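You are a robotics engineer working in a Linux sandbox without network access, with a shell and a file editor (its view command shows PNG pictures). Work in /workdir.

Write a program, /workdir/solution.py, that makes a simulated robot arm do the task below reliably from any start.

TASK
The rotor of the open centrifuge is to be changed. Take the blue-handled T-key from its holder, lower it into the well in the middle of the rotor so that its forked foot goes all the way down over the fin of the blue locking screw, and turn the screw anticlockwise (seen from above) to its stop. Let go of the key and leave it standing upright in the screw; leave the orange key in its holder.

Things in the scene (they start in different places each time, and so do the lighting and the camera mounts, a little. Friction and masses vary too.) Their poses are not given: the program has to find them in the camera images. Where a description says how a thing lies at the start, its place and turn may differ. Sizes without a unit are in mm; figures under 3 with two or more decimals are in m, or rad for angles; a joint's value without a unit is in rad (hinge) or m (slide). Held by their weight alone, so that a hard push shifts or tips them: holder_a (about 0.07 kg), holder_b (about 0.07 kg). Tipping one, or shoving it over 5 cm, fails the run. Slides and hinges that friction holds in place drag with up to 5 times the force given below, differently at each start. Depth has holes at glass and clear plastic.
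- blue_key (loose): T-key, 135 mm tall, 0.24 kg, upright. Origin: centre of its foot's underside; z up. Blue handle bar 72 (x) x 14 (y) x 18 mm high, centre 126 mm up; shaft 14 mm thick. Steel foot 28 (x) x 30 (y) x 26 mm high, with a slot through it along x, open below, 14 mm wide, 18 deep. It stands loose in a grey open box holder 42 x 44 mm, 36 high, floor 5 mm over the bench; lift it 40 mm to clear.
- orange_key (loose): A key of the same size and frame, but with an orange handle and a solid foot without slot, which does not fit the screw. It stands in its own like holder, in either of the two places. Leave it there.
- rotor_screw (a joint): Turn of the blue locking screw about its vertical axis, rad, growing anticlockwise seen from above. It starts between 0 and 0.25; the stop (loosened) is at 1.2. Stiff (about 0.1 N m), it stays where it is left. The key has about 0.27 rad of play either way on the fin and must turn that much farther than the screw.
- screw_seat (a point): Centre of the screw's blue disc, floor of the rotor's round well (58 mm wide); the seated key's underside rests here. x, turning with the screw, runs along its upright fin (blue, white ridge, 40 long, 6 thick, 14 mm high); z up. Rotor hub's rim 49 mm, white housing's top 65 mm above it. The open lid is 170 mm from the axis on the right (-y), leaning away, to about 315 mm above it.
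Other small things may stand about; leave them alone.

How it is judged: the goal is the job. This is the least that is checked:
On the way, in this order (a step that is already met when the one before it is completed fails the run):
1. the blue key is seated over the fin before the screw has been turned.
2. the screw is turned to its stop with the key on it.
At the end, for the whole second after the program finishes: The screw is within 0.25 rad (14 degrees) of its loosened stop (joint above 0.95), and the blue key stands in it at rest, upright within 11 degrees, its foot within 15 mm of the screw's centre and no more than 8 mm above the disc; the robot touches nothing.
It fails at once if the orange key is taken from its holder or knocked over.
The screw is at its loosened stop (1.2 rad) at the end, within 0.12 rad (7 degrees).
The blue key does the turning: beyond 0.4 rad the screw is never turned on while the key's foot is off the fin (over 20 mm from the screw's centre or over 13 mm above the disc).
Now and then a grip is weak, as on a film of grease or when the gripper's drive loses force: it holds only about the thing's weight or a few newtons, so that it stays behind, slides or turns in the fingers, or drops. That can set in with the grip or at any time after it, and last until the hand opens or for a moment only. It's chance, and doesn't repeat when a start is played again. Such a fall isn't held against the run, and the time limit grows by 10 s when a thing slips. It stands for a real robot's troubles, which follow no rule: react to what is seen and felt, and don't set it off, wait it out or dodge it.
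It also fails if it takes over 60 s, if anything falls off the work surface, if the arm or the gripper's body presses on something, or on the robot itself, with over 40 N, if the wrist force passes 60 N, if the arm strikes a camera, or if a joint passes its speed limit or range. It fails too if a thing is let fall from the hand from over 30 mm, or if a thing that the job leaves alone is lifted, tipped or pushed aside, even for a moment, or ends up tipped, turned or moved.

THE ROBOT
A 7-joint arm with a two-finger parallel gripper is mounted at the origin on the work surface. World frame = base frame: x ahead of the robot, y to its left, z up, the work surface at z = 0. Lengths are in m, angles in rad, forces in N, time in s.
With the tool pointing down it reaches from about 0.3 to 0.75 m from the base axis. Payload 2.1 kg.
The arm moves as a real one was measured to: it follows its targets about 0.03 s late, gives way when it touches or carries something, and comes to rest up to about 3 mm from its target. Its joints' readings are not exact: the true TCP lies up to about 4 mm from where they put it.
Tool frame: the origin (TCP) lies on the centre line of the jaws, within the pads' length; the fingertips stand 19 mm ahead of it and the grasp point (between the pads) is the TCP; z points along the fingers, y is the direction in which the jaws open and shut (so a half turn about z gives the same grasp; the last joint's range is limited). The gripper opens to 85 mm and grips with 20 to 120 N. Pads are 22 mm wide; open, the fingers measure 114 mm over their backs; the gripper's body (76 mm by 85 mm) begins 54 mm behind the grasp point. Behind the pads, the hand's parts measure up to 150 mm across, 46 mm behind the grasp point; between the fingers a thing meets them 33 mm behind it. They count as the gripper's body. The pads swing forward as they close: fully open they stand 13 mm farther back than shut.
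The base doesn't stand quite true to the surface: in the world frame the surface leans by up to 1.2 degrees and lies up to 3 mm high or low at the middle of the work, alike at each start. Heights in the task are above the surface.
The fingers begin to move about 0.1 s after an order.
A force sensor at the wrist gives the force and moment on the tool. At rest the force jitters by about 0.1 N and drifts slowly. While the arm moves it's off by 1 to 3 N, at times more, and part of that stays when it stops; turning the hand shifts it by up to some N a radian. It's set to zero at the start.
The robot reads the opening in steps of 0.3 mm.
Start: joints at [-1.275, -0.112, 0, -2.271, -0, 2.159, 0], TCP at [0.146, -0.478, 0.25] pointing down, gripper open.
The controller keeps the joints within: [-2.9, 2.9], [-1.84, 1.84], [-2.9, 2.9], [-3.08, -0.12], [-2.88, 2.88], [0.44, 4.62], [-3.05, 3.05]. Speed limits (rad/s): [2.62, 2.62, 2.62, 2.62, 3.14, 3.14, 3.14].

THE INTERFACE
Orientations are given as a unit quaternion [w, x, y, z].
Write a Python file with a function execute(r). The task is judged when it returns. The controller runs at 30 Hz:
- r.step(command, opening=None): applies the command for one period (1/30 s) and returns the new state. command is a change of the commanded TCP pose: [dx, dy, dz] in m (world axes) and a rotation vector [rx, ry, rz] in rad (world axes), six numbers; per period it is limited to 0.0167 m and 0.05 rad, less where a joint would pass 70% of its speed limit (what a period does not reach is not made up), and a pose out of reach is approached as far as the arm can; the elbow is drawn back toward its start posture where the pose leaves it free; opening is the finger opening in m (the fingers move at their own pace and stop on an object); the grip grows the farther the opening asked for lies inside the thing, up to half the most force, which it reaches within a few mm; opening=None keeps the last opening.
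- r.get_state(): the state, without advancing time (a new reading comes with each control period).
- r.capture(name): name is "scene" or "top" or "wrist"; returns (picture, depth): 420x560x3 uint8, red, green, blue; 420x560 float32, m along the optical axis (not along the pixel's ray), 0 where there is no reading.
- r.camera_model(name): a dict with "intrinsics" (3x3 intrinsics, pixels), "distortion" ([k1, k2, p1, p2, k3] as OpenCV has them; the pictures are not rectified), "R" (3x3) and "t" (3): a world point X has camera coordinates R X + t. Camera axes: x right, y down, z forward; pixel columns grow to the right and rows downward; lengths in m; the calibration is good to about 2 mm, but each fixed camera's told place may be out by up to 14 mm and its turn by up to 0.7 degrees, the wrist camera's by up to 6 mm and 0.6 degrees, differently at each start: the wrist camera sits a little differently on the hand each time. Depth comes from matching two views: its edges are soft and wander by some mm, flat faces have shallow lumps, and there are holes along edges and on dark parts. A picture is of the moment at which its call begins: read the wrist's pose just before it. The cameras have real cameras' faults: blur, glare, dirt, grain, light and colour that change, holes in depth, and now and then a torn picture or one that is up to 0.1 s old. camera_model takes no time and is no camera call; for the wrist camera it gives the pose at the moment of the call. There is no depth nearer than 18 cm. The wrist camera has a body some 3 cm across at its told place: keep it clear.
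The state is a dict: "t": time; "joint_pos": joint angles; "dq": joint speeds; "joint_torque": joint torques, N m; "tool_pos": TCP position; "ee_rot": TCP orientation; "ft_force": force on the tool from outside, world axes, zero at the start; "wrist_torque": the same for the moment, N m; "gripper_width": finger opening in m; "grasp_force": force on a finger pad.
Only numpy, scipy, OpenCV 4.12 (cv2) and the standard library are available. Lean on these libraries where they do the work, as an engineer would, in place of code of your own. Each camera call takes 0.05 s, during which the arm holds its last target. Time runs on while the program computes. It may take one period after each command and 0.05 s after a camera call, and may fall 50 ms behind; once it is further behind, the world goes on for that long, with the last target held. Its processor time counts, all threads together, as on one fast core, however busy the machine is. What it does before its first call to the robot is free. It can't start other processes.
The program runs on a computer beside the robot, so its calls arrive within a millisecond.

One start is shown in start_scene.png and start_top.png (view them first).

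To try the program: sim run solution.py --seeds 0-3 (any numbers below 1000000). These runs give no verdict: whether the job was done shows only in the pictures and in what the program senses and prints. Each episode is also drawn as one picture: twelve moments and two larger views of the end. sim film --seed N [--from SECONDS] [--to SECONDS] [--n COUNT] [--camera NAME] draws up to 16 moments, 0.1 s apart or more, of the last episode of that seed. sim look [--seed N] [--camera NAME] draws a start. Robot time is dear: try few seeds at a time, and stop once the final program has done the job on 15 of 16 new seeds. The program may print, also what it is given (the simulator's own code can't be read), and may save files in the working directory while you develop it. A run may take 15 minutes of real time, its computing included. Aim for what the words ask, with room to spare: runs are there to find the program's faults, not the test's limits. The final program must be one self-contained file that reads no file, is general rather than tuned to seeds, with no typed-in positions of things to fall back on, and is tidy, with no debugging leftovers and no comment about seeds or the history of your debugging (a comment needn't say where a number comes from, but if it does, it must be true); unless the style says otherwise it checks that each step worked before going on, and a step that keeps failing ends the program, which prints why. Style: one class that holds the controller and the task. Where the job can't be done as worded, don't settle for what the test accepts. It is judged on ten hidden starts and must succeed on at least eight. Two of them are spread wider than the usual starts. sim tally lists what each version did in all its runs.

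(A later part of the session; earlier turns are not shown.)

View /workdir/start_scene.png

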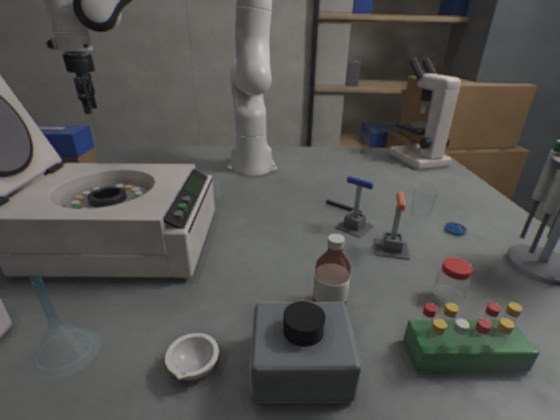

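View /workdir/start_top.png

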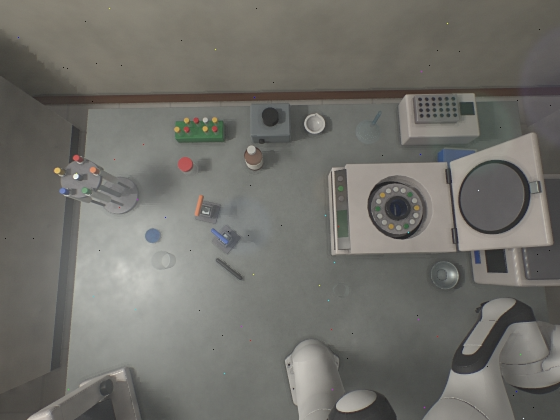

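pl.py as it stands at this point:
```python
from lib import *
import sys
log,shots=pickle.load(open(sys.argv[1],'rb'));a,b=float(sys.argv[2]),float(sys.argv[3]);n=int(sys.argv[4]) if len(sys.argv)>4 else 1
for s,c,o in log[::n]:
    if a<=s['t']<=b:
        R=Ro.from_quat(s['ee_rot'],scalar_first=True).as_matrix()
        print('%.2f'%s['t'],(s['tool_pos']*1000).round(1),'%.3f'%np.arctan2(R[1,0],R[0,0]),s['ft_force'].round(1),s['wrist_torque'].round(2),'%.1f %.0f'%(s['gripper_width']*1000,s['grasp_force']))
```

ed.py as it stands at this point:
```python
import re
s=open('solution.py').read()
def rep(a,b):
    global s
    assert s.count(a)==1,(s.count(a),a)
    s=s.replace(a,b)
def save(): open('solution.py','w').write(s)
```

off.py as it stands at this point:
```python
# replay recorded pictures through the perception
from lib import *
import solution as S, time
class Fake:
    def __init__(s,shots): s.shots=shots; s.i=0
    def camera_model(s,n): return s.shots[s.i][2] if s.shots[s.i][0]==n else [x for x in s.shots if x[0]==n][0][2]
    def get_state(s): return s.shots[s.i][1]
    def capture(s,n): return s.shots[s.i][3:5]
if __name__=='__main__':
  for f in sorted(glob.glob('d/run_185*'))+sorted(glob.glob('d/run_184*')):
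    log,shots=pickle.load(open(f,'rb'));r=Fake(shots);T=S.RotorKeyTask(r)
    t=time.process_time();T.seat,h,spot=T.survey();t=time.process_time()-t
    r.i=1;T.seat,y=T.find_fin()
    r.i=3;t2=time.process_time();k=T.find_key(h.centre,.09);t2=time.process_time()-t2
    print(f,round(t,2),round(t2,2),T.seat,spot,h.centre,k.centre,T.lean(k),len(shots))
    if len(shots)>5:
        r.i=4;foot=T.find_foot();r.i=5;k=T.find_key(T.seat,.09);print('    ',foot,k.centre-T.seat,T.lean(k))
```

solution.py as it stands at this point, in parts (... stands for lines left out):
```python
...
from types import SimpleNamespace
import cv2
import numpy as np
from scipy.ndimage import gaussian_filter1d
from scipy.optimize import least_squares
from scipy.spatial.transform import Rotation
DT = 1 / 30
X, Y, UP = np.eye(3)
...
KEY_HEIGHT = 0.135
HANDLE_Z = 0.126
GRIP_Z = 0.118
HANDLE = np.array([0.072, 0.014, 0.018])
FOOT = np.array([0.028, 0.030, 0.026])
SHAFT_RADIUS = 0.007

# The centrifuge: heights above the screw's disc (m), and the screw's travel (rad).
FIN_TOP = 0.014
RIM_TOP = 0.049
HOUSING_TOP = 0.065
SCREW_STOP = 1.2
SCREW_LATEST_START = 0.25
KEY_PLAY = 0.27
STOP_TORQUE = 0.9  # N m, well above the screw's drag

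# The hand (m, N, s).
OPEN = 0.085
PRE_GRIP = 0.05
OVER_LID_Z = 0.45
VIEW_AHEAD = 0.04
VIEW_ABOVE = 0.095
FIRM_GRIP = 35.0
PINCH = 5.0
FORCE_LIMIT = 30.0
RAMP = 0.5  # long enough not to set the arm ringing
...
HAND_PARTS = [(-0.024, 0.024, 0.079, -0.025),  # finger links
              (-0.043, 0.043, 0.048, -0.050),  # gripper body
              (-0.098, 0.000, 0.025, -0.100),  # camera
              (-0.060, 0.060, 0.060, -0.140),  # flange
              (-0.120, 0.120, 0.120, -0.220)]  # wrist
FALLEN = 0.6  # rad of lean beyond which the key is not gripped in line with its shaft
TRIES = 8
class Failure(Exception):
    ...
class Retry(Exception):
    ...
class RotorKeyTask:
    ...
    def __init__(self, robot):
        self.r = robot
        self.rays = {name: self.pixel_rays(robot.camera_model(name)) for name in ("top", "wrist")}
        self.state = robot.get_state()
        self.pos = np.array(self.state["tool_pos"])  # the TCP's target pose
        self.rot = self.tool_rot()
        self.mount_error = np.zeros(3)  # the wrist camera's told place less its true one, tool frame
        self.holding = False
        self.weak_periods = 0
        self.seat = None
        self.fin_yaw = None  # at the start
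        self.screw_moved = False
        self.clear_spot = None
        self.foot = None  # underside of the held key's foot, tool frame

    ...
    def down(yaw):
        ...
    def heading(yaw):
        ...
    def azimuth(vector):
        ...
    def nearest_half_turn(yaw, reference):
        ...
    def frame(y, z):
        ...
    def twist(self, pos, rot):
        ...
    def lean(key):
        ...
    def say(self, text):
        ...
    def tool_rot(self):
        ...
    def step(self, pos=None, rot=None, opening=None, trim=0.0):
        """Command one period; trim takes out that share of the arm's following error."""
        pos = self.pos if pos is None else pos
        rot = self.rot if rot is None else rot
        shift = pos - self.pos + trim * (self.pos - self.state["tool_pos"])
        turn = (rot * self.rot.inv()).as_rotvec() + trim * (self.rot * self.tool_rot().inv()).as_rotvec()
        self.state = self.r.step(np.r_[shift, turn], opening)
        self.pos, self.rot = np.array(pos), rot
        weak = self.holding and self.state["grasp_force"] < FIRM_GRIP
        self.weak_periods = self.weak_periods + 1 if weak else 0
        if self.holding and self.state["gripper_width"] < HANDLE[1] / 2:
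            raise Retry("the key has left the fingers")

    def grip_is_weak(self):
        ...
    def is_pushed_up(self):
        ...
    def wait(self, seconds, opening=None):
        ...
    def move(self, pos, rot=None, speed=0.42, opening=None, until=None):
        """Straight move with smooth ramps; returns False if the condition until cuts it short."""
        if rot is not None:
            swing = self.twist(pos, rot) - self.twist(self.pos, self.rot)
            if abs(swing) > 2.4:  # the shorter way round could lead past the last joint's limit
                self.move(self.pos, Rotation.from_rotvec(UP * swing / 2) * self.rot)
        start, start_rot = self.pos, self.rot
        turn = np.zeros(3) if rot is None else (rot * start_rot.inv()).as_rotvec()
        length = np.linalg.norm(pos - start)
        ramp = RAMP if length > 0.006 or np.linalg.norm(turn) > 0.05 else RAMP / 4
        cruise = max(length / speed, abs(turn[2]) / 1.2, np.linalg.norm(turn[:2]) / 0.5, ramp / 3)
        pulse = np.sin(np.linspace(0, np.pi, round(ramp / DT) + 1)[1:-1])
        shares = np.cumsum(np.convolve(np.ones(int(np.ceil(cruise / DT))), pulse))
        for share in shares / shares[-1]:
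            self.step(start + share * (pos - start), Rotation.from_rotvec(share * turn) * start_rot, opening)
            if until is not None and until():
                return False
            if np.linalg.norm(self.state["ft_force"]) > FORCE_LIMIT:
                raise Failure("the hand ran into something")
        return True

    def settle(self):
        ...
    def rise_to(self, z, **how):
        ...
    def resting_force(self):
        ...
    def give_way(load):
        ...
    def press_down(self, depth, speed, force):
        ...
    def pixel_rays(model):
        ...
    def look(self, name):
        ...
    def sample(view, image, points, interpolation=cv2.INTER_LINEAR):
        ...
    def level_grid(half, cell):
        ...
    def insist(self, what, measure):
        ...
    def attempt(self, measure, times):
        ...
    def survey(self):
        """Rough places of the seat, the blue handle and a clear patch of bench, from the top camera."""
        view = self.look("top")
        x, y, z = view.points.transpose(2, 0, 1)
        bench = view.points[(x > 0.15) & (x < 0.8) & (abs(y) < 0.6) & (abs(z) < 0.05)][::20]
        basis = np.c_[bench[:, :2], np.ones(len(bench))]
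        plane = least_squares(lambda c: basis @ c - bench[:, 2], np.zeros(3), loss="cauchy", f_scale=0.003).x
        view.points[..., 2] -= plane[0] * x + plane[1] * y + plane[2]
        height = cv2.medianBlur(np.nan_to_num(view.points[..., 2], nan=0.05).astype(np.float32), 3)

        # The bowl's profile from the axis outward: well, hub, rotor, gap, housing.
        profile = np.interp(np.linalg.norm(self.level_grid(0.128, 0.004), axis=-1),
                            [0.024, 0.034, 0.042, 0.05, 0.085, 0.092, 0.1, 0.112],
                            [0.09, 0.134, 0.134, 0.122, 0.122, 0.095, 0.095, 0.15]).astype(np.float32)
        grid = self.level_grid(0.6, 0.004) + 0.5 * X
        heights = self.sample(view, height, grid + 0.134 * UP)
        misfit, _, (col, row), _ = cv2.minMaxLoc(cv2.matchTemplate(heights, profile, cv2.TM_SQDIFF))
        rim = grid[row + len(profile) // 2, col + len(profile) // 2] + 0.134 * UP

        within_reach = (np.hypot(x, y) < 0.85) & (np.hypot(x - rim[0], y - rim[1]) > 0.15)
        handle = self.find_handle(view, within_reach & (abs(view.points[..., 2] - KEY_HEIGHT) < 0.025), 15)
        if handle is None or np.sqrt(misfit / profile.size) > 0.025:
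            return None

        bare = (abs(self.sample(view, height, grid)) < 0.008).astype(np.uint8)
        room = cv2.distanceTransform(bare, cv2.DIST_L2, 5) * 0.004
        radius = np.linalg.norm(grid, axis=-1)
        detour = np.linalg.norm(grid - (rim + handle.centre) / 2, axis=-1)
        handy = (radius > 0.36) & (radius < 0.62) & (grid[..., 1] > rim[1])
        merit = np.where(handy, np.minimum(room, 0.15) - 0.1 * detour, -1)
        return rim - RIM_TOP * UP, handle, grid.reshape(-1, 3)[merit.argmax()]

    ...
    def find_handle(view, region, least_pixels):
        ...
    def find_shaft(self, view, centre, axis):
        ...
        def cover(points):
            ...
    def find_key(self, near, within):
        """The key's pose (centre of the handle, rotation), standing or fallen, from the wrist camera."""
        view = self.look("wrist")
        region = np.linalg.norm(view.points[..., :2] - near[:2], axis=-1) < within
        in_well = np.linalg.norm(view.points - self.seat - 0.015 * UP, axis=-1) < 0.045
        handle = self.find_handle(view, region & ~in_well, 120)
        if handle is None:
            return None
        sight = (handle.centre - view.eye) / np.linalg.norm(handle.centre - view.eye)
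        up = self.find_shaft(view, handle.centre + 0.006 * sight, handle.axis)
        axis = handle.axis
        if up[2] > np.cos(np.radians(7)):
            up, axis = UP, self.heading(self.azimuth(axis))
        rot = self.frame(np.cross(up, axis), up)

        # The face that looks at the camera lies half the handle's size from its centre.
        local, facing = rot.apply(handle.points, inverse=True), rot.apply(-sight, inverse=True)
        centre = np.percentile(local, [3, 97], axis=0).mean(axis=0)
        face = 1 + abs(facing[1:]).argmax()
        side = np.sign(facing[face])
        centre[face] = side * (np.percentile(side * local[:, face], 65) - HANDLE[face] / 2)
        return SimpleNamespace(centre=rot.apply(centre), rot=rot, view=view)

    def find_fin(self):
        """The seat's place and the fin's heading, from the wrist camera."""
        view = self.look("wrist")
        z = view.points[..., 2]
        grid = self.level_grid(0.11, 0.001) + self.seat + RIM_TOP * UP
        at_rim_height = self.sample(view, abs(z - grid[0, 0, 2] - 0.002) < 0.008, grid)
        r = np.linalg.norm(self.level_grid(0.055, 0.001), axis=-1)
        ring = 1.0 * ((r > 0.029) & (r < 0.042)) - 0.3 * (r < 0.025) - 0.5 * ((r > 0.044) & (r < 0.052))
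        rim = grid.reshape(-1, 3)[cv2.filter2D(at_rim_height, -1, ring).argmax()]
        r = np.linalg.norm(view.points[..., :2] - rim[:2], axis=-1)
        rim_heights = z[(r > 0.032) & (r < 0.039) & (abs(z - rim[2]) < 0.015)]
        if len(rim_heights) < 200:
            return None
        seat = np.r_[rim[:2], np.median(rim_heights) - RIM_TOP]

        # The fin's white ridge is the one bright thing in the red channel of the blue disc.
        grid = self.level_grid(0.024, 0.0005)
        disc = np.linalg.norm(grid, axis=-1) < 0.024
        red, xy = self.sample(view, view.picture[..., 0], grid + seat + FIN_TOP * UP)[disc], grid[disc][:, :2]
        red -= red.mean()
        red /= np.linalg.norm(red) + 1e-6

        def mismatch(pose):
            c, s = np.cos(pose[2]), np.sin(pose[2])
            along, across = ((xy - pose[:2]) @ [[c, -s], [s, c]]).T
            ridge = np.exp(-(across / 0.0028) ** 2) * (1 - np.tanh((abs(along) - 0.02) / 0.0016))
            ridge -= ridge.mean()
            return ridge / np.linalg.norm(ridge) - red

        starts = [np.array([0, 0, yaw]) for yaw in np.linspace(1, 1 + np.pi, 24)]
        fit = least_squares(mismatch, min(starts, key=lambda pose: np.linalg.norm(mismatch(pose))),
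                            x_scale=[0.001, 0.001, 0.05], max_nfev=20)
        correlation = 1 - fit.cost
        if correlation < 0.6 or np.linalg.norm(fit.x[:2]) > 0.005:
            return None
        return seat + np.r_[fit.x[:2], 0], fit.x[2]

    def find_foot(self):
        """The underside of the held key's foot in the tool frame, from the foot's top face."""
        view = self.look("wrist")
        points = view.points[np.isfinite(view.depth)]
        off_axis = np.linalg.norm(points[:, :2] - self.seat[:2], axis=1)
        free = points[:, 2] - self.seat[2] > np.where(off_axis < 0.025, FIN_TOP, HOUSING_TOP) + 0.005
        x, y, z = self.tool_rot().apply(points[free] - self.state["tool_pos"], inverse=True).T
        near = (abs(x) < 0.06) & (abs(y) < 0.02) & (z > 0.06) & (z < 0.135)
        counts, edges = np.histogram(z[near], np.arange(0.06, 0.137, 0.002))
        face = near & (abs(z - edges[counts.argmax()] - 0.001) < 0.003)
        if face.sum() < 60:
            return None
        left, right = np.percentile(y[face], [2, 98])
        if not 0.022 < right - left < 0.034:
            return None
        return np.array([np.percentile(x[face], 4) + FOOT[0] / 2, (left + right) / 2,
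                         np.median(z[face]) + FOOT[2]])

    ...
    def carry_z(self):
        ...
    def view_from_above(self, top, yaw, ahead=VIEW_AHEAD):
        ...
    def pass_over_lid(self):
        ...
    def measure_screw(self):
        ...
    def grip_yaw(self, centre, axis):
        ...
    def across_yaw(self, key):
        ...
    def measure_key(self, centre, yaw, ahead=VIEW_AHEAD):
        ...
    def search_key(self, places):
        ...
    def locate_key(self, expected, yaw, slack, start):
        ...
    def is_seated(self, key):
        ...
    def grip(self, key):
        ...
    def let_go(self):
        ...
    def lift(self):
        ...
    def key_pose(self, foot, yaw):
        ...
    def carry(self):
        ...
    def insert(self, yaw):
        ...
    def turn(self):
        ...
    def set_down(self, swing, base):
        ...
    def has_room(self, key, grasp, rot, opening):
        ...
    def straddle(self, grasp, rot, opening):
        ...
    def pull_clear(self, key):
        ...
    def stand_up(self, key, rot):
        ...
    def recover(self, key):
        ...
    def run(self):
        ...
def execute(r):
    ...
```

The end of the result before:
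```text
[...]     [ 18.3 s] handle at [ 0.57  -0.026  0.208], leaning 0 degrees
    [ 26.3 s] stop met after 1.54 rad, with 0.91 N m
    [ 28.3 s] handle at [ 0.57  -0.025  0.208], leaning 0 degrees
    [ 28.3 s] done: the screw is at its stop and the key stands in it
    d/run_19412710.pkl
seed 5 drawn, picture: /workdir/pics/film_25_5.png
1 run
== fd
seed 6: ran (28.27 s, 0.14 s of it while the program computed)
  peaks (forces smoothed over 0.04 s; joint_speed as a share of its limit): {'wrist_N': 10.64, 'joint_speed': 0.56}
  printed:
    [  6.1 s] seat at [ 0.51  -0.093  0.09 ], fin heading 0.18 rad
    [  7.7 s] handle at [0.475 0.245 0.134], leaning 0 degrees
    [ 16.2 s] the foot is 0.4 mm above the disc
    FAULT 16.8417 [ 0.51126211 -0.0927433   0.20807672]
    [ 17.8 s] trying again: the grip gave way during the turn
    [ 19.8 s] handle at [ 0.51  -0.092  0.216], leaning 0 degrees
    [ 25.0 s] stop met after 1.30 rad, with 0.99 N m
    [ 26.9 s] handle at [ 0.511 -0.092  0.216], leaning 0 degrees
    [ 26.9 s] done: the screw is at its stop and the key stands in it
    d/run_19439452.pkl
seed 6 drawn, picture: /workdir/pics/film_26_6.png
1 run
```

```bash
cd /workdir; python3 pl.py d/run_19384813.pkl 26.4 27.3 3; echo; python3 pl.py d/run_19384813.pkl 30.9 32 2
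mk(){ (cat faults.py; echo "$2") > $1; cat solution.py devtail.py $1 > dev_$1; }
mk fe.py "WHEN=lambda s,st,c: False
_i=RotorKeyTask.insert
def ins(self,yaw):
    k=self.seat; self.seat=k+0.0065*self.heading(yaw+1.57)
    try: _i(self,yaw)
    finally: self.seat=k
RotorKeyTask.insert=ins"
mk ff.py "WHEN=lambda s,st,c: st['t']>s.t0+1.2 and st['tool_pos'][1]<-0.115"
mk fg.py "WHEN=lambda s,st,c: st['t']>s.t0+1.5 and st['tool_pos'][2]<0.24
_i=RotorKeyTask.insert
def ins(self,yaw):
    k=self.seat
    if not hasattr(self,'once'): self.seat=k+0.0085*self.heading(yaw+1.57)
    self.once=1
    try: _i(self,yaw)
    finally: self.seat=k
RotorKeyTask.insert=ins"
for x in "fe 8" "ff 7" "fg 9"; do set -- $x; echo == $1; sim run dev_$1.py --seeds $2; done
```

```text
26.43 [ 577.3 -235.8  208.4] 0.371 [ 0.  -0.2 -3. ] [-0.07  0.09 -0.42] 13.3 58
26.53 [ 577.3 -235.8  208.5] 0.440 [-0.7 -0.2 -1.8] [-0.02  0.14 -0.43] 14.1 23
26.63 [ 577.5 -235.7  209. ] 0.509 [-0.4 -0.  -2. ] [-0.01  0.14 -0.44] 14.7 22
26.73 [ 577.3 -236.2  209.1] 0.521 [-0.4 -0.  -1.4] [ 0.08  0.08 -0.39] 14.9 20
26.83 [ 577.3 -236.4  209.2] 0.502 [-0.2  0.5 -0.9] [ 0.11  0.12 -0.25] 14.7 12
26.93 [ 577.3 -236.3  209.4] 0.464 [-0.2  0.4 -1.3] [ 0.12  0.13 -0.3 ] 13.8 19
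27.03 [ 577.3 -236.2  209.6] 0.425 [-0.2  0.  -2.1] [ 0.08  0.18 -0.04] 13.0 62
27.13 [ 577.3 -236.1  209.6] 0.398 [-0.1 -0.3 -1.9] [-0.05 -0.01  0.  ] 13.0 62
27.23 [ 577.3 -236.1  209.6] 0.390 [-0.  -0.2 -2. ] [-0.06  0.03  0.  ] 13.0 62

30.92 [ 576.5 -235.4  209.4] 0.387 [-0.2 -0.   0.2] [ 0.    0.1  -0.01] 49.9 0
30.98 [ 576.4 -235.2  208.7] 0.387 [-0.5  0.   0.2] [ 0.02  0.1  -0.  ] 49.9 0
31.05 [ 576.6 -235.3  207.9] 0.387 [-0.1 -0.1  0. ] [0.   0.1  0.01] 49.9 0
31.12 [ 576.7 -235.5  207.5] 0.387 [-0.3 -0.2 -0.2] [0.01 0.08 0.  ] 49.9 0
31.18 [ 576.8 -235.5  207.5] 0.387 [-0.2 -0.  -0.1] [-0.    0.08 -0.  ] 41.7 0
31.25 [ 576.8 -235.4  207.5] 0.387 [-0.3  0.   0.1] [ 0.01  0.09 -0.01] 31.9 0
31.32 [ 576.8 -235.3  207.5] 0.387 [-0.2 -0.  -0.1] [0.01 0.09 0.01] 21.7 0
31.38 [ 576.9 -235.4  207.6] 0.387 [ 0.6 -1.  -0.1] [-0.39  0.02  0.01] 13.3 58
31.45 [ 577.  -235.5  207.7] 0.387 [-0.1 -0.  -0.3] [0.   0.05 0.  ] 13.3 59
31.52 [ 577.1 -235.4  207.7] 0.387 [-0.1 -0.   0.7] [-0.1   0.06 -0.  ] 13.3 59
31.58 [ 577.  -235.4  207.7] 0.387 [-0.2 -0.1  0.2] [-0.09  0.07 -0.  ] 13.3 59
31.65 [ 577.  -235.5  207.6] 0.387 [-0.1 -0.1  1.1] [-0.09 -0.   -0.  ] 13.8 18
31.72 [ 577.  -235.5  207.3] 0.387 [ 0.  -0.3  1.1] [-0.08  0.04 -0.  ] 13.8 7
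31.78 [ 576.9 -235.4  205.9] 0.387 [-0.2 -0.3  0.9] [-0.14  0.02 -0.  ] 13.8 6
31.85 [ 576.9 -235.5  203.7] 0.387 [-0.  -0.4  0.2] [-0.15  0.03  0.  ] 13.8 6
31.92 [ 577.  -235.6  201.6] 0.387 [ 0.  -0.1 -0.4] [-0.12  0.04  0.  ] 13.8 6
31.98 [ 577.1 -235.5  201. ] 0.387 [-0.2  0.  -0.4] [-0.    0.12  0.  ] 17.5 0
== fe
seed 8: ran (26.32 s, 0.13 s of it while the program computed)
  peaks (forces smoothed over 0.04 s; joint_speed as a share of its limit): {'wrist_N': 7.78, 'joint_speed': 0.55}
  printed:
    [  6.3 s] seat at [ 0.567 -0.062  0.086], fin heading 0.34 rad
    [  8.2 s] handle at [0.406 0.211 0.131], leaning 0 degrees
    [ 15.6 s] the foot is 14.5 mm above the disc
    [ 17.2 s] the foot is 14.3 mm above the disc
    [ 19.7 s] the foot is 0.6 mm above the disc
    [ 23.0 s] stop met after 1.35 rad, with 0.99 N m
    [ 25.0 s] handle at [ 0.567 -0.061  0.212], leaning 0 degrees
    [ 25.0 s] done: the screw is at its stop and the key stands in it
    d/run_19477332.pkl
seed 8 drawn, picture: /workdir/pics/film_27_8.png
1 run
== ff
seed 7: ran (49.53 s, 0.14 s of it while the program computed)
  peaks (forces smoothed over 0.04 s; joint_speed as a share of its limit): {'wrist_N': 10.3, 'joint_speed': 0.75}
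  printed:
    [  6.2 s] seat at [ 0.601 -0.225  0.088], fin heading -0.08 rad
    [  8.6 s] handle at [0.52  0.463 0.13 ], leaning 0 degrees
    FAULT 14.4417 [ 0.58717566 -0.12713998  0.303777  ]
    [ 14.8 s] trying again: the key has left the fingers
    [ 18.3 s] handle at [ 0.679 -0.275  0.179], leaning 62 degrees
    [ 24.9 s] the key hangs 1 degrees off the hand's axis
    [ 31.2 s] handle at [0.359 0.06  0.126], leaning 0 degrees
    [ 42.4 s] the foot is 0.7 mm above the disc
    [ 46.2 s] stop met after 1.49 rad, with 0.91 N m
    [ 48.2 s] handle at [ 0.601 -0.226  0.214], leaning 0 degrees
    [ 48.2 s] done: the screw is at its stop and the key stands in it
    d/run_19522770.pkl
seed 7 drawn, picture: /workdir/pics/film_28_7.png
1 run
== fg
seed 9: ran (32.06 s, 0.12 s of it while the program computed)
  peaks (forces smoothed over 0.04 s; joint_speed as a share of its limit): {'wrist_N': 16.5, 'joint_speed': 0.56}
  printed:
    [  6.2 s] seat at [ 0.533 -0.127  0.087], fin heading 0.30 rad
    [  8.4 s] handle at [0.539 0.325 0.131], leaning 0 degrees
    FAULT 15.2417 [ 0.52909952 -0.11880435  0.23855287]
    [ 16.6 s] the foot is 13.4 mm above the disc
    [ 18.4 s] the foot is 13.8 mm above the disc
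    [ 20.6 s] the foot is -0.1 mm above the disc
    [ 20.6 s] trying again: the key is down but has shifted in the fingers
    [ 22.6 s] handle at [ 0.531 -0.123  0.213], leaning 0 degrees
    [ 28.7 s] stop met after 1.37 rad, with 0.91 N m
    [ 30.7 s] handle at [ 0.534 -0.125  0.213], leaning 0 degrees
    [ 30.7 s] done: the screw is at its stop and the key stands in it
    d/run_19554600.pkl
seed 9 drawn, picture: /workdir/pics/film_29_9.png
1 run
```

```bash
cd /workdir; python3 - <<'E'
import pickle,numpy as np
np.set_printoptions(precision=2,suppress=True)
for f in ['19522770','19338103','19439452']:
  log,_=pickle.load(open('/workdir/d/run_%s.pkl'%f,'rb'))
  dq=np.array([s['dq'] for s,_,_ in log])/[2.62,2.62,2.62,2.62,3.14,3.14,3.14];i=np.unravel_index(abs(dq).argmax(),dq.shape);print(i,log[i[0]][0]['t'],dq[i[0]],log[i[0]][0]['joint_pos'],log[i[0]][0]['tool_pos'])
  q=np.array([s['joint_pos'] for s,_,_ in log]);print(q.min(0),q.max(0))
E
```

View /workdir/pics/film_28_7.png

```bash
cd /workdir; sed -n '/finding things/,$p' solution.py
```

```text
(np.int64(745), np.int64(3)) 25.3583 [ 0.06 -0.54  0.04 -0.75 -0.03  0.18 -0.09] [-0.58  0.37  0.17 -1.46  0.22  1.79 -0.15] [ 0.63 -0.23  0.33]
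[-1.28 -0.64 -0.34 -2.83 -0.17  1.52 -1.75] [ 0.7   0.7   0.43 -1.05  0.3   2.58  1.49]
(np.int64(747), np.int64(1)) 25.3417 [ 0.09  0.49 -0.13 -0.02 -0.07  0.42  0.04] [ 0.45 -0.4  -0.19 -3.08 -0.16  2.67  0.1 ] [0.27 0.09 0.09]
[-1.28 -0.82 -0.26 -3.08 -0.2   1.62 -2.19] [ 0.77  0.4   0.53 -1.72  0.21  3.    1.68]
(np.int64(191), np.int64(6)) 6.6917 [ 0.19 -0.    0.12 -0.   -0.    0.    0.56] [-0.17 -0.    0.25 -2.18  0.    2.18 -0.59] [0.53 0.04 0.23]
[-1.28 -0.57 -0.26 -2.27 -0.05  1.61 -1.66] [ 0.41  0.18  0.49 -1.79  0.15  2.45  0.48]
```

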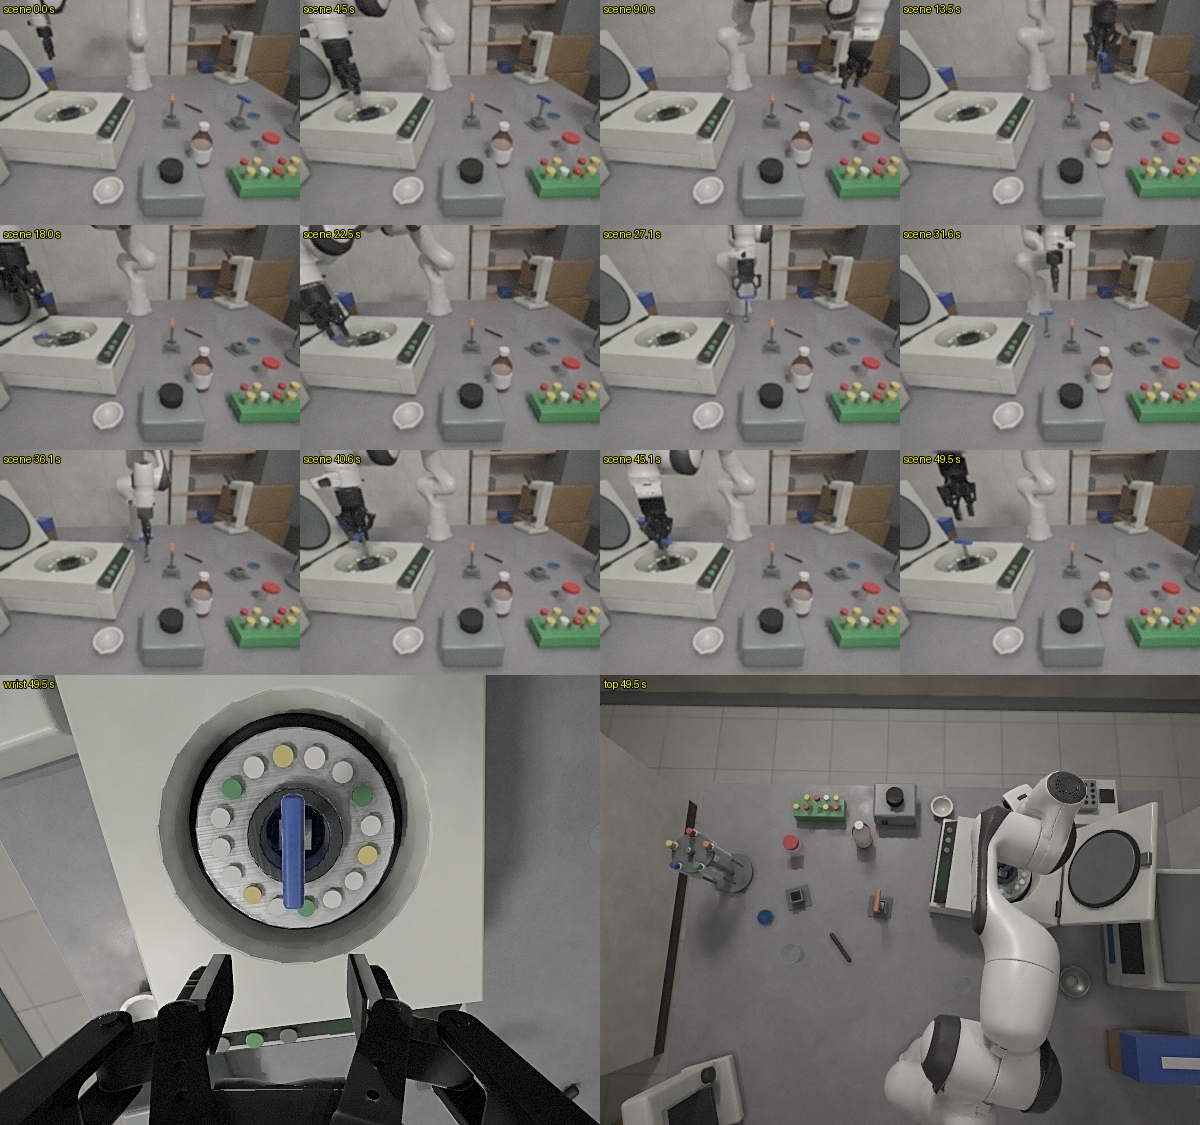

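```text
    # ------------------------------------------------------------------ finding things

    def carry_z(self):
        """TCP height at which the held key's foot passes over the centrifuge and the other key."""
        return self.seat[2] + HOUSING_TOP + 0.035 + GRIP_Z

    def view_from_above(self, top, yaw, ahead=VIEW_AHEAD):
        """Put the wrist camera over a point, far enough from it to get depth and clear of the housing."""
        pos = top + ahead * self.heading(yaw) + VIEW_ABOVE * UP
        pos[2] = max(pos[2], self.seat[2] + HOUSING_TOP + 0.07)
        self.move(pos, self.down(yaw))
        self.wait(0.25)

    def pass_over_lid(self):
        self.move(np.r_[0.8 * self.pos[:2], OVER_LID_Z], self.down(self.azimuth(self.pos) + 0.3))
        self.move(np.r_[self.seat[:2], OVER_LID_Z], self.down(self.azimuth(self.seat) - 0.3))

    def measure_screw(self):
        """Two views a quarter turn apart give the seat, the fin and the wrist camera's mounting error."""
        bearing = self.azimuth(self.seat)
        equations, seats, yaws = [], [], []
        for yaw in (bearing - 0.5, bearing + 1.1):
            self.view_from_above(self.seat + RIM_TOP * UP, yaw)
            self.seat, fin_yaw = self.insist("the screw's fin", self.find_fin)
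            equations.append(np.c_[np.eye(2), self.tool_rot().as_matrix()[:2, :2]])
            seats.append(self.seat)
            yaws.append(fin_yaw)
        solution = np.linalg.solve(np.vstack(equations), np.r_[seats[0][:2], seats[1][:2]])
        yaws[1] = self.nearest_half_turn(yaws[1], yaws[0])
        if abs(yaws[1] - yaws[0]) > 0.12 or np.linalg.norm(solution[2:]) > 0.013:
            return None
        self.mount_error = np.r_[solution[2:], 0.0]
        return np.r_[solution[:2], (seats[0][2] + seats[1][2]) / 2], np.mean(yaws)

    def grip_yaw(self, centre, axis):
        """Of the two headings of the hand along axis, the one that leaves the last joint the most room."""
        over_screw = np.linalg.norm((centre - self.seat)[:2]) < 0.03
        middle = self.fin_yaw + (SCREW_STOP + KEY_PLAY) / 2 if over_screw else self.azimuth(centre)
        return self.nearest_half_turn(self.azimuth(axis), middle)

    def across_yaw(self, key):
        """The hand's heading across the handle, the camera on the foot's side if the last joint allows."""
        across = np.cross(key.rot.apply(X), UP)
        yaw = self.azimuth(across if across @ key.rot.apply(UP) > 0 else -across)
        if self.lean(key) < FALLEN or abs(self.twist(key.centre, self.down(yaw))) > 2.7:
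            yaw = self.nearest_half_turn(yaw, self.azimuth(key.centre))
        return yaw

    def measure_key(self, centre, yaw, ahead=VIEW_AHEAD):
        """The key's pose from close above its expected place, or None if it is not there."""
        self.view_from_above(centre + HANDLE[2] / 2 * UP, yaw, ahead)
        return self.attempt(lambda: self.find_key(centre, 0.09), 3)

    def search_key(self, places):
        """Look for a lost key from high above each of the places in turn."""
        for place in places:
            self.rise_to(self.carry_z())
            self.move(np.r_[place[:2], self.carry_z()], opening=OPEN)
            self.wait(0.15)
            key = self.attempt(lambda: self.find_key(place, 0.35), 2)
            if key is not None:
                return key
        raise Failure("cannot find the blue key")

    def locate_key(self, expected, yaw, slack, start):
        """The key's pose. Unless it stands within slack of expected, it is viewed from across its handle.

        yaw is the hand's heading for the first look, or None if the key has to be searched for.
        """
        key = None if yaw is None else self.measure_key(expected, yaw)
        if key is None:
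            key = self.search_key([expected, (self.seat + start) / 2, self.seat, start])
        elif self.is_seated(key) or (self.lean(key) < 0.01 and np.linalg.norm((key.centre - expected)[:2]) < slack):
            return key
        elif self.lean(key) > 1.2 and np.cos(self.across_yaw(key) - yaw) > 0.95:
            return key
        yaw = self.across_yaw(key)
        self.move(np.r_[key.centre[:2], self.pos[2]], self.down(yaw), opening=OPEN)
        key = self.measure_key(key.centre, yaw, ahead=0.0)
        if key is None:
            raise Failure("cannot make out how the blue key lies")
        return key

    def is_seated(self, key):
        foot = key.centre - HANDLE_Z * key.rot.apply(UP) - self.seat
        return self.lean(key) < 0.15 and np.linalg.norm(foot[:2]) < 0.012 and abs(foot[2]) < 0.005

    # ------------------------------------------------------------------ handling the key

    def grip(self, key):
        """Close on the handle from above; a standing key is pressed down to check that the grip holds."""
        up, side = key.rot.apply(UP), key.rot.apply(Y)
        along = self.heading(self.grip_yaw(key.centre, key.rot.apply(X)))
        rot = self.frame(side * np.sign(side @ np.cross(along, UP)), -up)
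        grasp = key.centre - (HANDLE_Z - GRIP_Z) * up
        self.move(grasp + 0.045 * up, rot, opening=PRE_GRIP)
        self.move(grasp, speed=0.15)
        self.settle()
        self.wait(0.5, opening=0.0)
        if abs(self.state["gripper_width"] - HANDLE[1]) > 0.003:
            raise Retry("the fingers did not close on the handle")
        self.holding = True
        self.foot = GRIP_Z * UP
        if self.lean(key) < 0.1 and not self.press_down(0.003, 0.025, 8.0):
            raise Retry("the handle slides in the fingers")

    def let_go(self):
        """Open the fingers and draw them back along their length."""
        self.holding = False
        self.wait(0.45, opening=OPEN if self.state["gripper_width"] > PRE_GRIP else PRE_GRIP)
        self.move(self.pos - 0.045 * self.rot.apply(UP))

    def lift(self):
        """Lift the key straight up; if the grip gives way, put it back where it stood."""
        start = self.pos
        if not self.rise_to(self.carry_z(), speed=0.33, until=self.grip_is_weak):
            self.move(start, speed=0.2, until=self.is_pushed_up)
            raise Retry("the grip gave way during the lift")

    def key_pose(self, foot, yaw):
        """The hand's pose that holds the key upright with its foot at the given place and heading."""
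        swing = np.arctan2(self.foot[0], self.foot[2] + HANDLE_Z - GRIP_Z)
        rot = self.down(yaw) * Rotation.from_rotvec(-swing * Y)
        return foot - rot.apply(self.foot), rot

    def carry(self):
        """Bring the key over the well and see how it hangs; returns the heading at which it fits the fin."""
        yaw = self.fin_yaw
        if self.screw_moved:
            self.view_from_above(np.r_[self.seat[:2], self.carry_z() - VIEW_ABOVE], yaw, ahead=0.06)
            yaw = self.nearest_half_turn(self.insist("the screw's fin", self.find_fin)[1], yaw + SCREW_STOP / 2)
        self.move(np.r_[self.seat[:2], self.carry_z()], self.down(yaw))
        foot = self.attempt(self.find_foot, 3)
        if foot is None:
            self.set_down(0.0, self.foot)
            raise Retry("the key's foot was not where it should hang")
        self.foot = foot
        return yaw

    def insert(self, yaw):
        """Lower the fork over the fin, feeling for it to either side if the foot lands on top."""
        self.move(*self.key_pose(self.seat + (RIM_TOP + 0.012) * UP, yaw))
        across = self.heading(yaw + np.pi / 2)
        for offset in (0, 0.003, -0.003, 0.006, -0.006):
            above_fin = self.seat + offset * across + (FIN_TOP + 0.007) * UP
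            if self.move(*self.key_pose(above_fin, yaw), speed=0.1, until=self.is_pushed_up):
                self.settle()
            else:
                self.move(self.pos + 0.005 * UP)
            touched = self.press_down(FIN_TOP + 0.012, 0.025, 6.0)
            foot = self.attempt(self.find_foot, 2)
            self.foot = self.foot if foot is None else foot
            height = (self.state["tool_pos"] + self.tool_rot().apply(self.foot) - self.seat)[2]
            self.say(f"the foot is {1000 * height:.1f} mm above the disc")
            if height < 0.005:
                if not touched or np.linalg.norm(self.foot - GRIP_Z * UP) > 0.007:
                    raise Retry("the key is down but has shifted in the fingers")
                return
            self.move(self.pos + 0.007 * UP)
        self.rise_to(self.carry_z(), speed=0.2)
        self.set_down(0.0, self.foot)
        raise Retry("the fork did not go over the fin")

    def turn(self):
        """Turn anticlockwise until the torque shows the stop, then ease off within the key's play."""
        rest = self.resting_force()
        rest_torque = self.state["wrist_torque"][2]
        earliest = SCREW_STOP - SCREW_LATEST_START + KEY_PLAY - 0.05
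        latest = SCREW_STOP + KEY_PLAY + 0.2
        rate, trouble, self.screw_moved = 0.0, None, True
        while trouble is None:
            turned = self.nearest_half_turn(self.azimuth(self.tool_rot().apply(X)) - self.fin_yaw, 0.8)
            torque = rest_torque - self.state["wrist_torque"][2]
            if self.grip_is_weak() or self.state["gripper_width"] > HANDLE[1] + 0.003:
                trouble = "the grip gave way during the turn"
            elif torque > STOP_TORQUE and turned > earliest:
                break
            elif torque > STOP_TORQUE or turned > latest:
                trouble = f"no proper stop: {torque:.2f} N m at {turned:.2f} rad"
            else:
                rate = min(rate + 0.1, 0.7 if turned < earliest - 0.1 else 0.3)
                self.step(self.pos + self.give_way(self.state["ft_force"] - rest),
                          Rotation.from_rotvec(UP * rate * DT) * self.rot)
        self.move(self.pos, Rotation.from_rotvec(-0.14 * UP) * self.rot)
        if trouble:
            raise Retry(trouble)
        self.say(f"stop met after {turned:.2f} rad, with {torque:.2f} N m")

    # ------------------------------------------------------------------ a fallen key

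    def set_down(self, swing, base):
        """Lower the held key onto the clear patch; its base hangs swing rad off the tool's axis."""
        rot = self.down(self.azimuth(self.clear_spot)) * Rotation.from_rotvec(-swing * Y)
        pos = self.clear_spot - rot.apply(base)
        self.move(np.r_[pos[:2], self.pos[2]], rot)
        self.move(pos + 0.02 * UP, speed=0.3, until=self.is_pushed_up)
        if not self.press_down(0.035, 0.035, 4.0):
            raise Retry("felt no bench under the key")

    def has_room(self, key, grasp, rot, opening):
        """Whether the hand can come down to this grasp without meeting anything but the key."""
        points = key.view.points[::2, ::2]
        points = points[np.isfinite(points[..., 2])]
        local = key.rot.apply(points - key.centre, inverse=True)
        own = (abs(local) < HANDLE / 2 + 0.006).all(axis=1)
        own |= (abs(local + HANDLE_Z / 2 * UP) < [0.02, 0.021, HANDLE_Z / 2 + 0.006]).all(axis=1)
        x, y, z = rot.apply(points[~own] - grasp, inverse=True).T
        fingers = (-0.014, 0.014, opening / 2 + 0.018, 0.0)
        return all(((x > x0) & (x < x1) & (abs(y) < half) & (z < front)).sum() < 6
                   for x0, x1, half, front in [fingers, *HAND_PARTS])

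    def straddle(self, grasp, rot, opening):
        """Lower the open fingers around part of a lying key, leaving the tips room to swing forward."""
        self.move(np.r_[grasp[:2], self.pos[2]], rot, opening=opening)
        self.move(grasp - 0.028 * rot.apply(UP), speed=0.25)
        self.settle()
        if self.press_down(0.032, 0.035, 4.0):
            self.move(self.pos + 0.005 * UP)

    def pull_clear(self, key):
        """Take a key that lies too near something by its shaft, and lay its handle on the clear patch."""
        up = key.rot.apply(UP)
        side = np.cross(up, UP)
        side *= np.sign(side @ self.rot.apply(Y))
        ahead = np.cross(side, up)
        options = [(key.centre - station * up, self.frame(sign * side, -np.sign(ahead[2]) * ahead))
                   for sign in (1, -1) for station in (0.075, 0.05, 0.112, 0.03)]
        for grasp, rot in options:
            if (rot.apply(UP)[2] < -0.75 and abs(self.twist(grasp, rot)) < 2.75
                    and self.has_room(key, grasp, rot, 0.042)):
                break
        else:
            raise Failure("the fallen key lies where the fingers cannot reach it")
        self.straddle(grasp, rot, 0.042)
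        self.wait(0.5, opening=0.0)
        self.holding = True
        self.rise_to(self.carry_z() - 0.08, speed=0.3)
        self.set_down(0.0, rot.apply(key.centre - grasp, inverse=True) * X + 0.022 * UP)

    def stand_up(self, key, rot):
        """Pinch the handle's ends lightly, so that the key swings foot down as it rises, and stand it."""
        self.straddle(key.centre, rot, OPEN)
        pivot = rot.apply(key.centre - self.state["tool_pos"], inverse=True) * UP
        opening = HANDLE[0] + 0.002
        self.wait(0.3, opening)
        while self.state["grasp_force"] < PINCH:
            opening -= 0.0001
            if opening < HANDLE[0] - 0.006:
                raise Retry("the fingers did not meet the handle's ends")
            self.step(opening=opening)
        self.rise_to(max(self.carry_z(), self.pos[2] + HANDLE_Z + 0.02), speed=0.16)
        for _ in range(20):
            opening += 0.00004 * (self.state["grasp_force"] > 1.5 * PINCH)
            self.step(opening=opening)
        self.wait(0.25, opening - 0.001)
        if self.state["grasp_force"] < PINCH:
            raise Retry("the key slipped out of the pinch")
        view = self.look("wrist")
        hand = self.tool_rot()
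        hanging = -hand.apply(self.find_shaft(view, self.state["tool_pos"] + hand.apply(pivot), hand.apply(Y)),
                              inverse=True)
        swing = np.arctan2(hanging[0], hanging[2])
        self.say(f"the key hangs {np.degrees(swing):.0f} degrees off the hand's axis")
        self.set_down(np.clip(swing, -0.8, 0.8), pivot + HANDLE_Z * hanging)

    def recover(self, key):
        """Stand a fallen key up, or lay it where that can be done; returns the heading for the next look."""
        axis = key.rot.apply(X)
        rot = self.frame(axis * np.sign(axis @ self.rot.apply(Y)), -UP)
        if abs(axis[2]) < 0.35 and self.lean(key) < 2.0 and self.has_room(key, key.centre, rot, OPEN):
            self.stand_up(key, rot)
            return self.grip_yaw(self.clear_spot, self.rot.apply(Y))
        self.pull_clear(key)
        return self.azimuth(self.clear_spot)

    # ------------------------------------------------------------------ the job

    def run(self):
        rough_seat, handle, rough_spot = self.insist("the centrifuge and the blue key", self.survey)
        self.seat = rough_seat
        self.pass_over_lid()
        self.seat, fin_yaw = self.insist("the screw alike from two sides", self.measure_screw)
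        self.fin_yaw = self.nearest_half_turn(fin_yaw, self.azimuth(self.seat) - (SCREW_STOP + KEY_PLAY) / 2)
        correction = (self.seat - rough_seat) * [1, 1, 0]
        self.clear_spot, start = rough_spot + correction, handle.centre + correction
        self.say(f"seat at {self.seat.round(3)}, fin heading {self.fin_yaw:.2f} rad")

        expected, yaw, slack = start, self.grip_yaw(start, handle.axis), 0.09
        loosened = False
        for _ in range(TRIES):
            key = self.locate_key(expected, yaw, slack, start)
            self.say(f"handle at {key.centre.round(3)}, leaning {np.degrees(self.lean(key)):.0f} degrees")
            if loosened and self.is_seated(key):
                self.say("done: the screw is at its stop and the key stands in it")
                return
            try:
                if self.lean(key) > FALLEN:
                    yaw = self.recover(key)
                    expected = np.r_[self.clear_spot[:2], self.pos[2]]
                else:
                    self.grip(key)
                    if not self.is_seated(key):
                        self.lift()
                        self.insert(self.carry())
                    self.turn()
                    loosened = True
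                    expected, yaw = self.pos, self.azimuth(self.rot.apply(X))
            except Retry as why:
                self.say(f"trying again: {why}")
                lost = self.state["gripper_width"] < HANDLE[1] / 2
                expected, yaw = self.pos, None if lost else self.azimuth(self.rot.apply(X))
            slack = 0.012
            self.let_go()
        raise Failure(f"the job is not done after {TRIES} tries")


def execute(r):
    try:
        RotorKeyTask(r).run()
    except Failure as why:
        print(f"Stopped: {why}")
```

```bash
cd /workdir; cat > e4.py <<'E'
import ed
from ed import rep,save
rep("(radius > 0.36) & (radius < 0.62)","(radius > 0.42) & (radius < 0.62)")
rep('''        ramp = RAMP if''','''        reach = max(np.linalg.norm(start[:2]), np.linalg.norm(pos[:2]))
        speed = min(speed, np.interp(reach, [0.64, 0.74], [0.42, 0.28]))  # a stretched elbow has to turn faster
        ramp = RAMP if''')
rep('''                raise Failure("the hand ran into something")
        return True''','''                raise Failure("the hand ran into something")
        if np.linalg.norm(self.pos - self.state["tool_pos"]) > 0.009:
            self.settle()
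        return True''')
# thin things only
rep('''        within_reach = (np.hypot(x, y) < 0.85) & (np.hypot(x - rim[0], y - rim[1]) > 0.15)
        handle = self.find_handle(view, within_reach & (abs(view.points[..., 2] - KEY_HEIGHT) < 0.025), 15)
''','''        slender = cv2.blur((height > 0.08).astype(np.float32), (25, 25)) < 0.45
        at_handle_height = abs(view.points[..., 2] - KEY_HEIGHT) < 0.025
        handle = self.find_handle(view, (np.hypot(x, y) < 0.85) & slender & at_handle_height, 15)
''')
rep("self.sample(view, height, grid + 0.134 * UP)","self.sample(view, height, grid + RIM_OVER_BENCH * UP)")
rep("len(profile) // 2] + 0.134 * UP","len(profile) // 2] + RIM_OVER_BENCH * UP")
rep("SCREW_STOP = 1.2\n","RIM_OVER_BENCH = 0.134\nSCREW_STOP = 1.2\n")
rep("# The centrifuge: heights above the screw's disc (m), and the screw's travel (rad).","# The centrifuge: heights (m; above the screw's disc unless named otherwise) and the screw's travel (rad).")
rep('''        handle = self.find_handle(view, region & ~in_well, 120)
''','''        level_with_it = view.points[..., 2] > near[2] - 0.05  # tried first, to keep out blue things underneath
        handle = self.find_handle(view, region & level_with_it, 120) or self.find_handle(view, region & ~in_well, 120)
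''')
rep('''        grid = self.level_grid(0.11, 0.001) + self.seat + RIM_TOP * UP
        at_rim_height = self.sample(view, abs(z - grid[0, 0, 2] - 0.002) < 0.008, grid)
''','''        r = np.linalg.norm(view.points[..., :2] - self.seat[:2], axis=-1)
        housing = z[(r > 0.11) & (r < 0.18) & (abs(z - self.seat[2] - HOUSING_TOP) < 0.02)]
        if len(housing) < 500:
            return None
        rim_z = np.median(housing) - HOUSING_TOP + RIM_TOP
        grid = self.level_grid(0.11, 0.001) + np.r_[self.seat[:2], rim_z]
        at_rim_height = self.sample(view, abs(z - rim_z) < 0.006, grid)
''')
rep("(abs(z - rim[2]) < 0.015)]","(abs(z - rim_z) < 0.01)]")
rep("if not 0.022 < right - left < 0.034:","if not 0.025 < right - left < 0.033:")
rep('''        if foot is None:
            self.set_down(0.0, self.foot)
            raise Retry("the key's foot was not where it should hang")
        self.foot = foot
''','''        if foot is not None:
            self.foot = foot
        elif self.has_slipped:
            self.set_down(0.0, self.foot)
            raise Retry("the key had swung out of sight in the fingers")
''')
rep('''        if self.holding and self.state["gripper_width"] <''','''        self.has_slipped = self.holding and (weak or self.has_slipped)
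        if self.holding and self.state["gripper_width"] <''')
rep("        self.weak_periods = 0\n","        self.weak_periods = 0\n        self.has_slipped = False  # the present grip has been weak at some time\n")
rep("        self.move(*self.key_pose(self.seat + (RIM_TOP + 0.012) * UP, yaw))\n","        self.move(*self.key_pose(self.seat + (RIM_TOP + 0.012) * UP, yaw), until=self.is_pushed_up)\n")
save()
E
python3 e4.py; cat > t3.py <<'E'
from off import *
import sys
oh=S.RotorKeyTask.find_handle
for f in sorted(glob.glob('d/run_*')):
    log,shots=pickle.load(open(f,'rb'));r=Fake(shots);T=S.RotorKeyTask(r)
    T.seat,h,spot=T.survey();ext=np.ptp(h.points@h.axis)
    r.i=1;a=T.find_fin();r.i=2;b=T.find_fin();T.seat=(a[0]+b[0])/2
    r.i=3;k=T.find_key(h.centre,.09)
    foot=None
    if len(shots)>4: r.i=4;foot=T.find_foot()
    print(f[6:14],spot[:2],len(h.points),round(ext,3),round((a[1]-b[1]+1)%np.pi-1,3),T.lean(k),foot)
E
python3 t3.py
mk(){ (cat faults.py; echo "$2") > $1; cat solution.py devtail.py $1 > dev_$1; }
mk fg.py "WHEN=lambda s,st,c: st['t']>s.t0+1.5 and st['tool_pos'][2]<0.224; OPENING=0.05; LAST=0.9
_i=RotorKeyTask.insert
def ins(self,yaw):
    k=self.seat
    if not hasattr(self,'once'): self.seat=k+0.008*self.heading(yaw+1.57)
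    self.once=1
    try: _i(self,yaw)
    finally: self.seat=k
RotorKeyTask.insert=ins"
mk fh.py "WHEN=lambda s,st,c: st['t']>s.t0+1.1"
sim run dev_fg.py --seeds 9;  sim run dev_fh.py --seeds 10-11
```

```text
18483684 [0.144 0.396] 54 0.062 -0.002 0.0 [ 0.0028 -0.      0.1166]
18485455 [0.6   0.104] 65 0.066 -0.003 0.0 [ 0.0042 -0.0003  0.1167]
18485490 [0.588 0.184] 67 0.065 -0.001 0.0 [0.0027 0.0052 0.1167]
18528262 [0.556 0.184] 62 0.064 -0.008 0.0 None
18535850 [0.592 0.108] 68 0.063 -0.006 0.0 [-0.0004  0.0009  0.1169]
18536327 [0.18  0.384] 62 0.067 -0.007 0.0 [ 0.     -0.0009  0.1167]
18537801 [0.156 0.392] 71 0.064 -0.001 0.0 [-0.0033 -0.0007  0.1172]
18551562 [0.148 0.396] 59 0.065 -0.009 0.0 [0.0013 0.0025 0.1176]
18556901 [0.152 0.392] 64 0.065 -0.003 0.0 [0.0022 0.0023 0.1173]
18557862 [0.18 0.38] 58 0.062 0.006 0.0 [ 0.0007 -0.0016  0.1175]
18559235 [0.116 0.404] 61 0.066 -0.0 0.0 [0.0037 0.0044 0.1198]
18959226 [0.588 0.184] 67 0.065 0.005 0.0 None
18979053 [0.144 0.396] 55 0.067 -0.008 0.0 None
18983382 [0.596 0.108] 68 0.065 0.005 0.0 None
19235820 [0.588 0.184] 67 0.065 -0.0 0.0 None
19338103 [0.588 0.184] 71 0.065 -0.003 0.0 None
19384813 [0.596 0.108] 53 0.063 0.006 0.0 None
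19412710 [0.156 0.392] 71 0.064 0.003 0.0 [-0.0021 -0.0011  0.1181]
19439452 [0.18  0.384] 64 0.067 -0.008 0.0 [ 0.002  -0.001   0.1173]
19477332 [0.152 0.392] 61 0.066 0.006 0.0 [0.0036 0.002  0.1181]
19522770 [0.148 0.396] 68 0.073 -0.007 0.0 None
19554600 [0.18 0.38] 59 0.062 -0.005 0.0 [ 0.0008 -0.0024  0.1181]
seed 9: ran (32.62 s, 0.12 s of it while the program computed)
  peaks (forces smoothed over 0.04 s; joint_speed as a share of its limit): {'wrist_N': 9.72, 'joint_speed': 0.56}
  printed:
    [  6.2 s] seat at [ 0.533 -0.127  0.087], fin heading 0.30 rad
    [  8.4 s] handle at [0.539 0.325 0.131], leaning 0 degrees
    FAULT 16.2083 [ 0.5298087  -0.11904285  0.22356653]
    [ 17.2 s] the foot is 12.8 mm above the disc
    [ 18.8 s] the foot is 14.1 mm above the disc
    [ 21.3 s] the foot is 0.1 mm above the disc
    [ 21.3 s] trying again: the key is down but has shifted in the fingers
    [ 23.3 s] handle at [ 0.532 -0.123  0.213], leaning 0 degrees
    [ 29.3 s] stop met after 1.37 rad, with 0.93 N m
    [ 31.3 s] handle at [ 0.534 -0.124  0.213], leaning 0 degrees
    [ 31.3 s] done: the screw is at its stop and the key stands in it
    d/run_19671540.pkl
seed 9 drawn, picture: /workdir/pics/film_30_9.png
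1 run
seed 10: stopped at 60.00 s: out of time (60.0 s, 0.14 s of it while the program computed)
  peaks (forces smoothed over 0.04 s; joint_speed as a share of its limit): {'wrist_N': 12.15, 'joint_speed': 0.54}
  printed:
    [  6.1 s] seat at [ 0.555 -0.199  0.084], fin heading -0.05 rad
    [  7.9 s] handle at [0.467 0.143 0.128], leaning 0 degrees
    FAULT 11.775 [0.46955836 0.13110965 0.30086661]
    [ 12.1 s] trying again: the key has left the fingers
    [ 16.0 s] handle at [0.559 0.143 0.004], leaning 95 degrees
    [ 23.0 s] the key hangs 32 degrees off the hand's axis
    [ 33.9 s] handle at [0.159 0.515 0.003], leaning 95 degrees
    [ 41.0 s] the key hangs 32 degrees off the hand's axis
    [ 51.8 s] handle at [0.157 0.517 0.003], leaning 95 degrees
    [ 58.8 s] trying again: the key slipped out of the pinch
    d/run_19720313.pkl
seed 11: ran (47.96 s, 0.14 s of it while the program computed)
  peaks (forces smoothed over 0.04 s; joint_speed as a share of its limit): {'wrist_N': 14.39, 'joint_speed': 0.45}
  printed:
    [  6.1 s] seat at [ 0.581 -0.268  0.086], fin heading -0.23 rad
    [  8.5 s] handle at [0.432 0.322 0.128], leaning 0 degrees
    FAULT 12.9083 [0.43583175 0.31007125 0.30200585]
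    [ 13.3 s] trying again: the key has left the fingers
    [ 18.2 s] handle at [0.469 0.077 0.006], leaning 94 degrees
    [ 25.3 s] the key hangs 15 degrees off the hand's axis
    [ 32.1 s] handle at [0.489 0.117 0.124], leaning 0 degrees
    [ 40.7 s] the foot is 0.5 mm above the disc
    [ 44.6 s] stop met after 1.54 rad, with 0.92 N m
    [ 46.6 s] handle at [ 0.581 -0.267  0.212], leaning 0 degrees
    [ 46.6 s] done: the screw is at its stop and the key stands in it
    d/run_19711783.pkl
seed 10 drawn, picture: /workdir/pics/film_32_10.png
seed 11 drawn, picture: /workdir/pics/film_32_11.png
2 run
```

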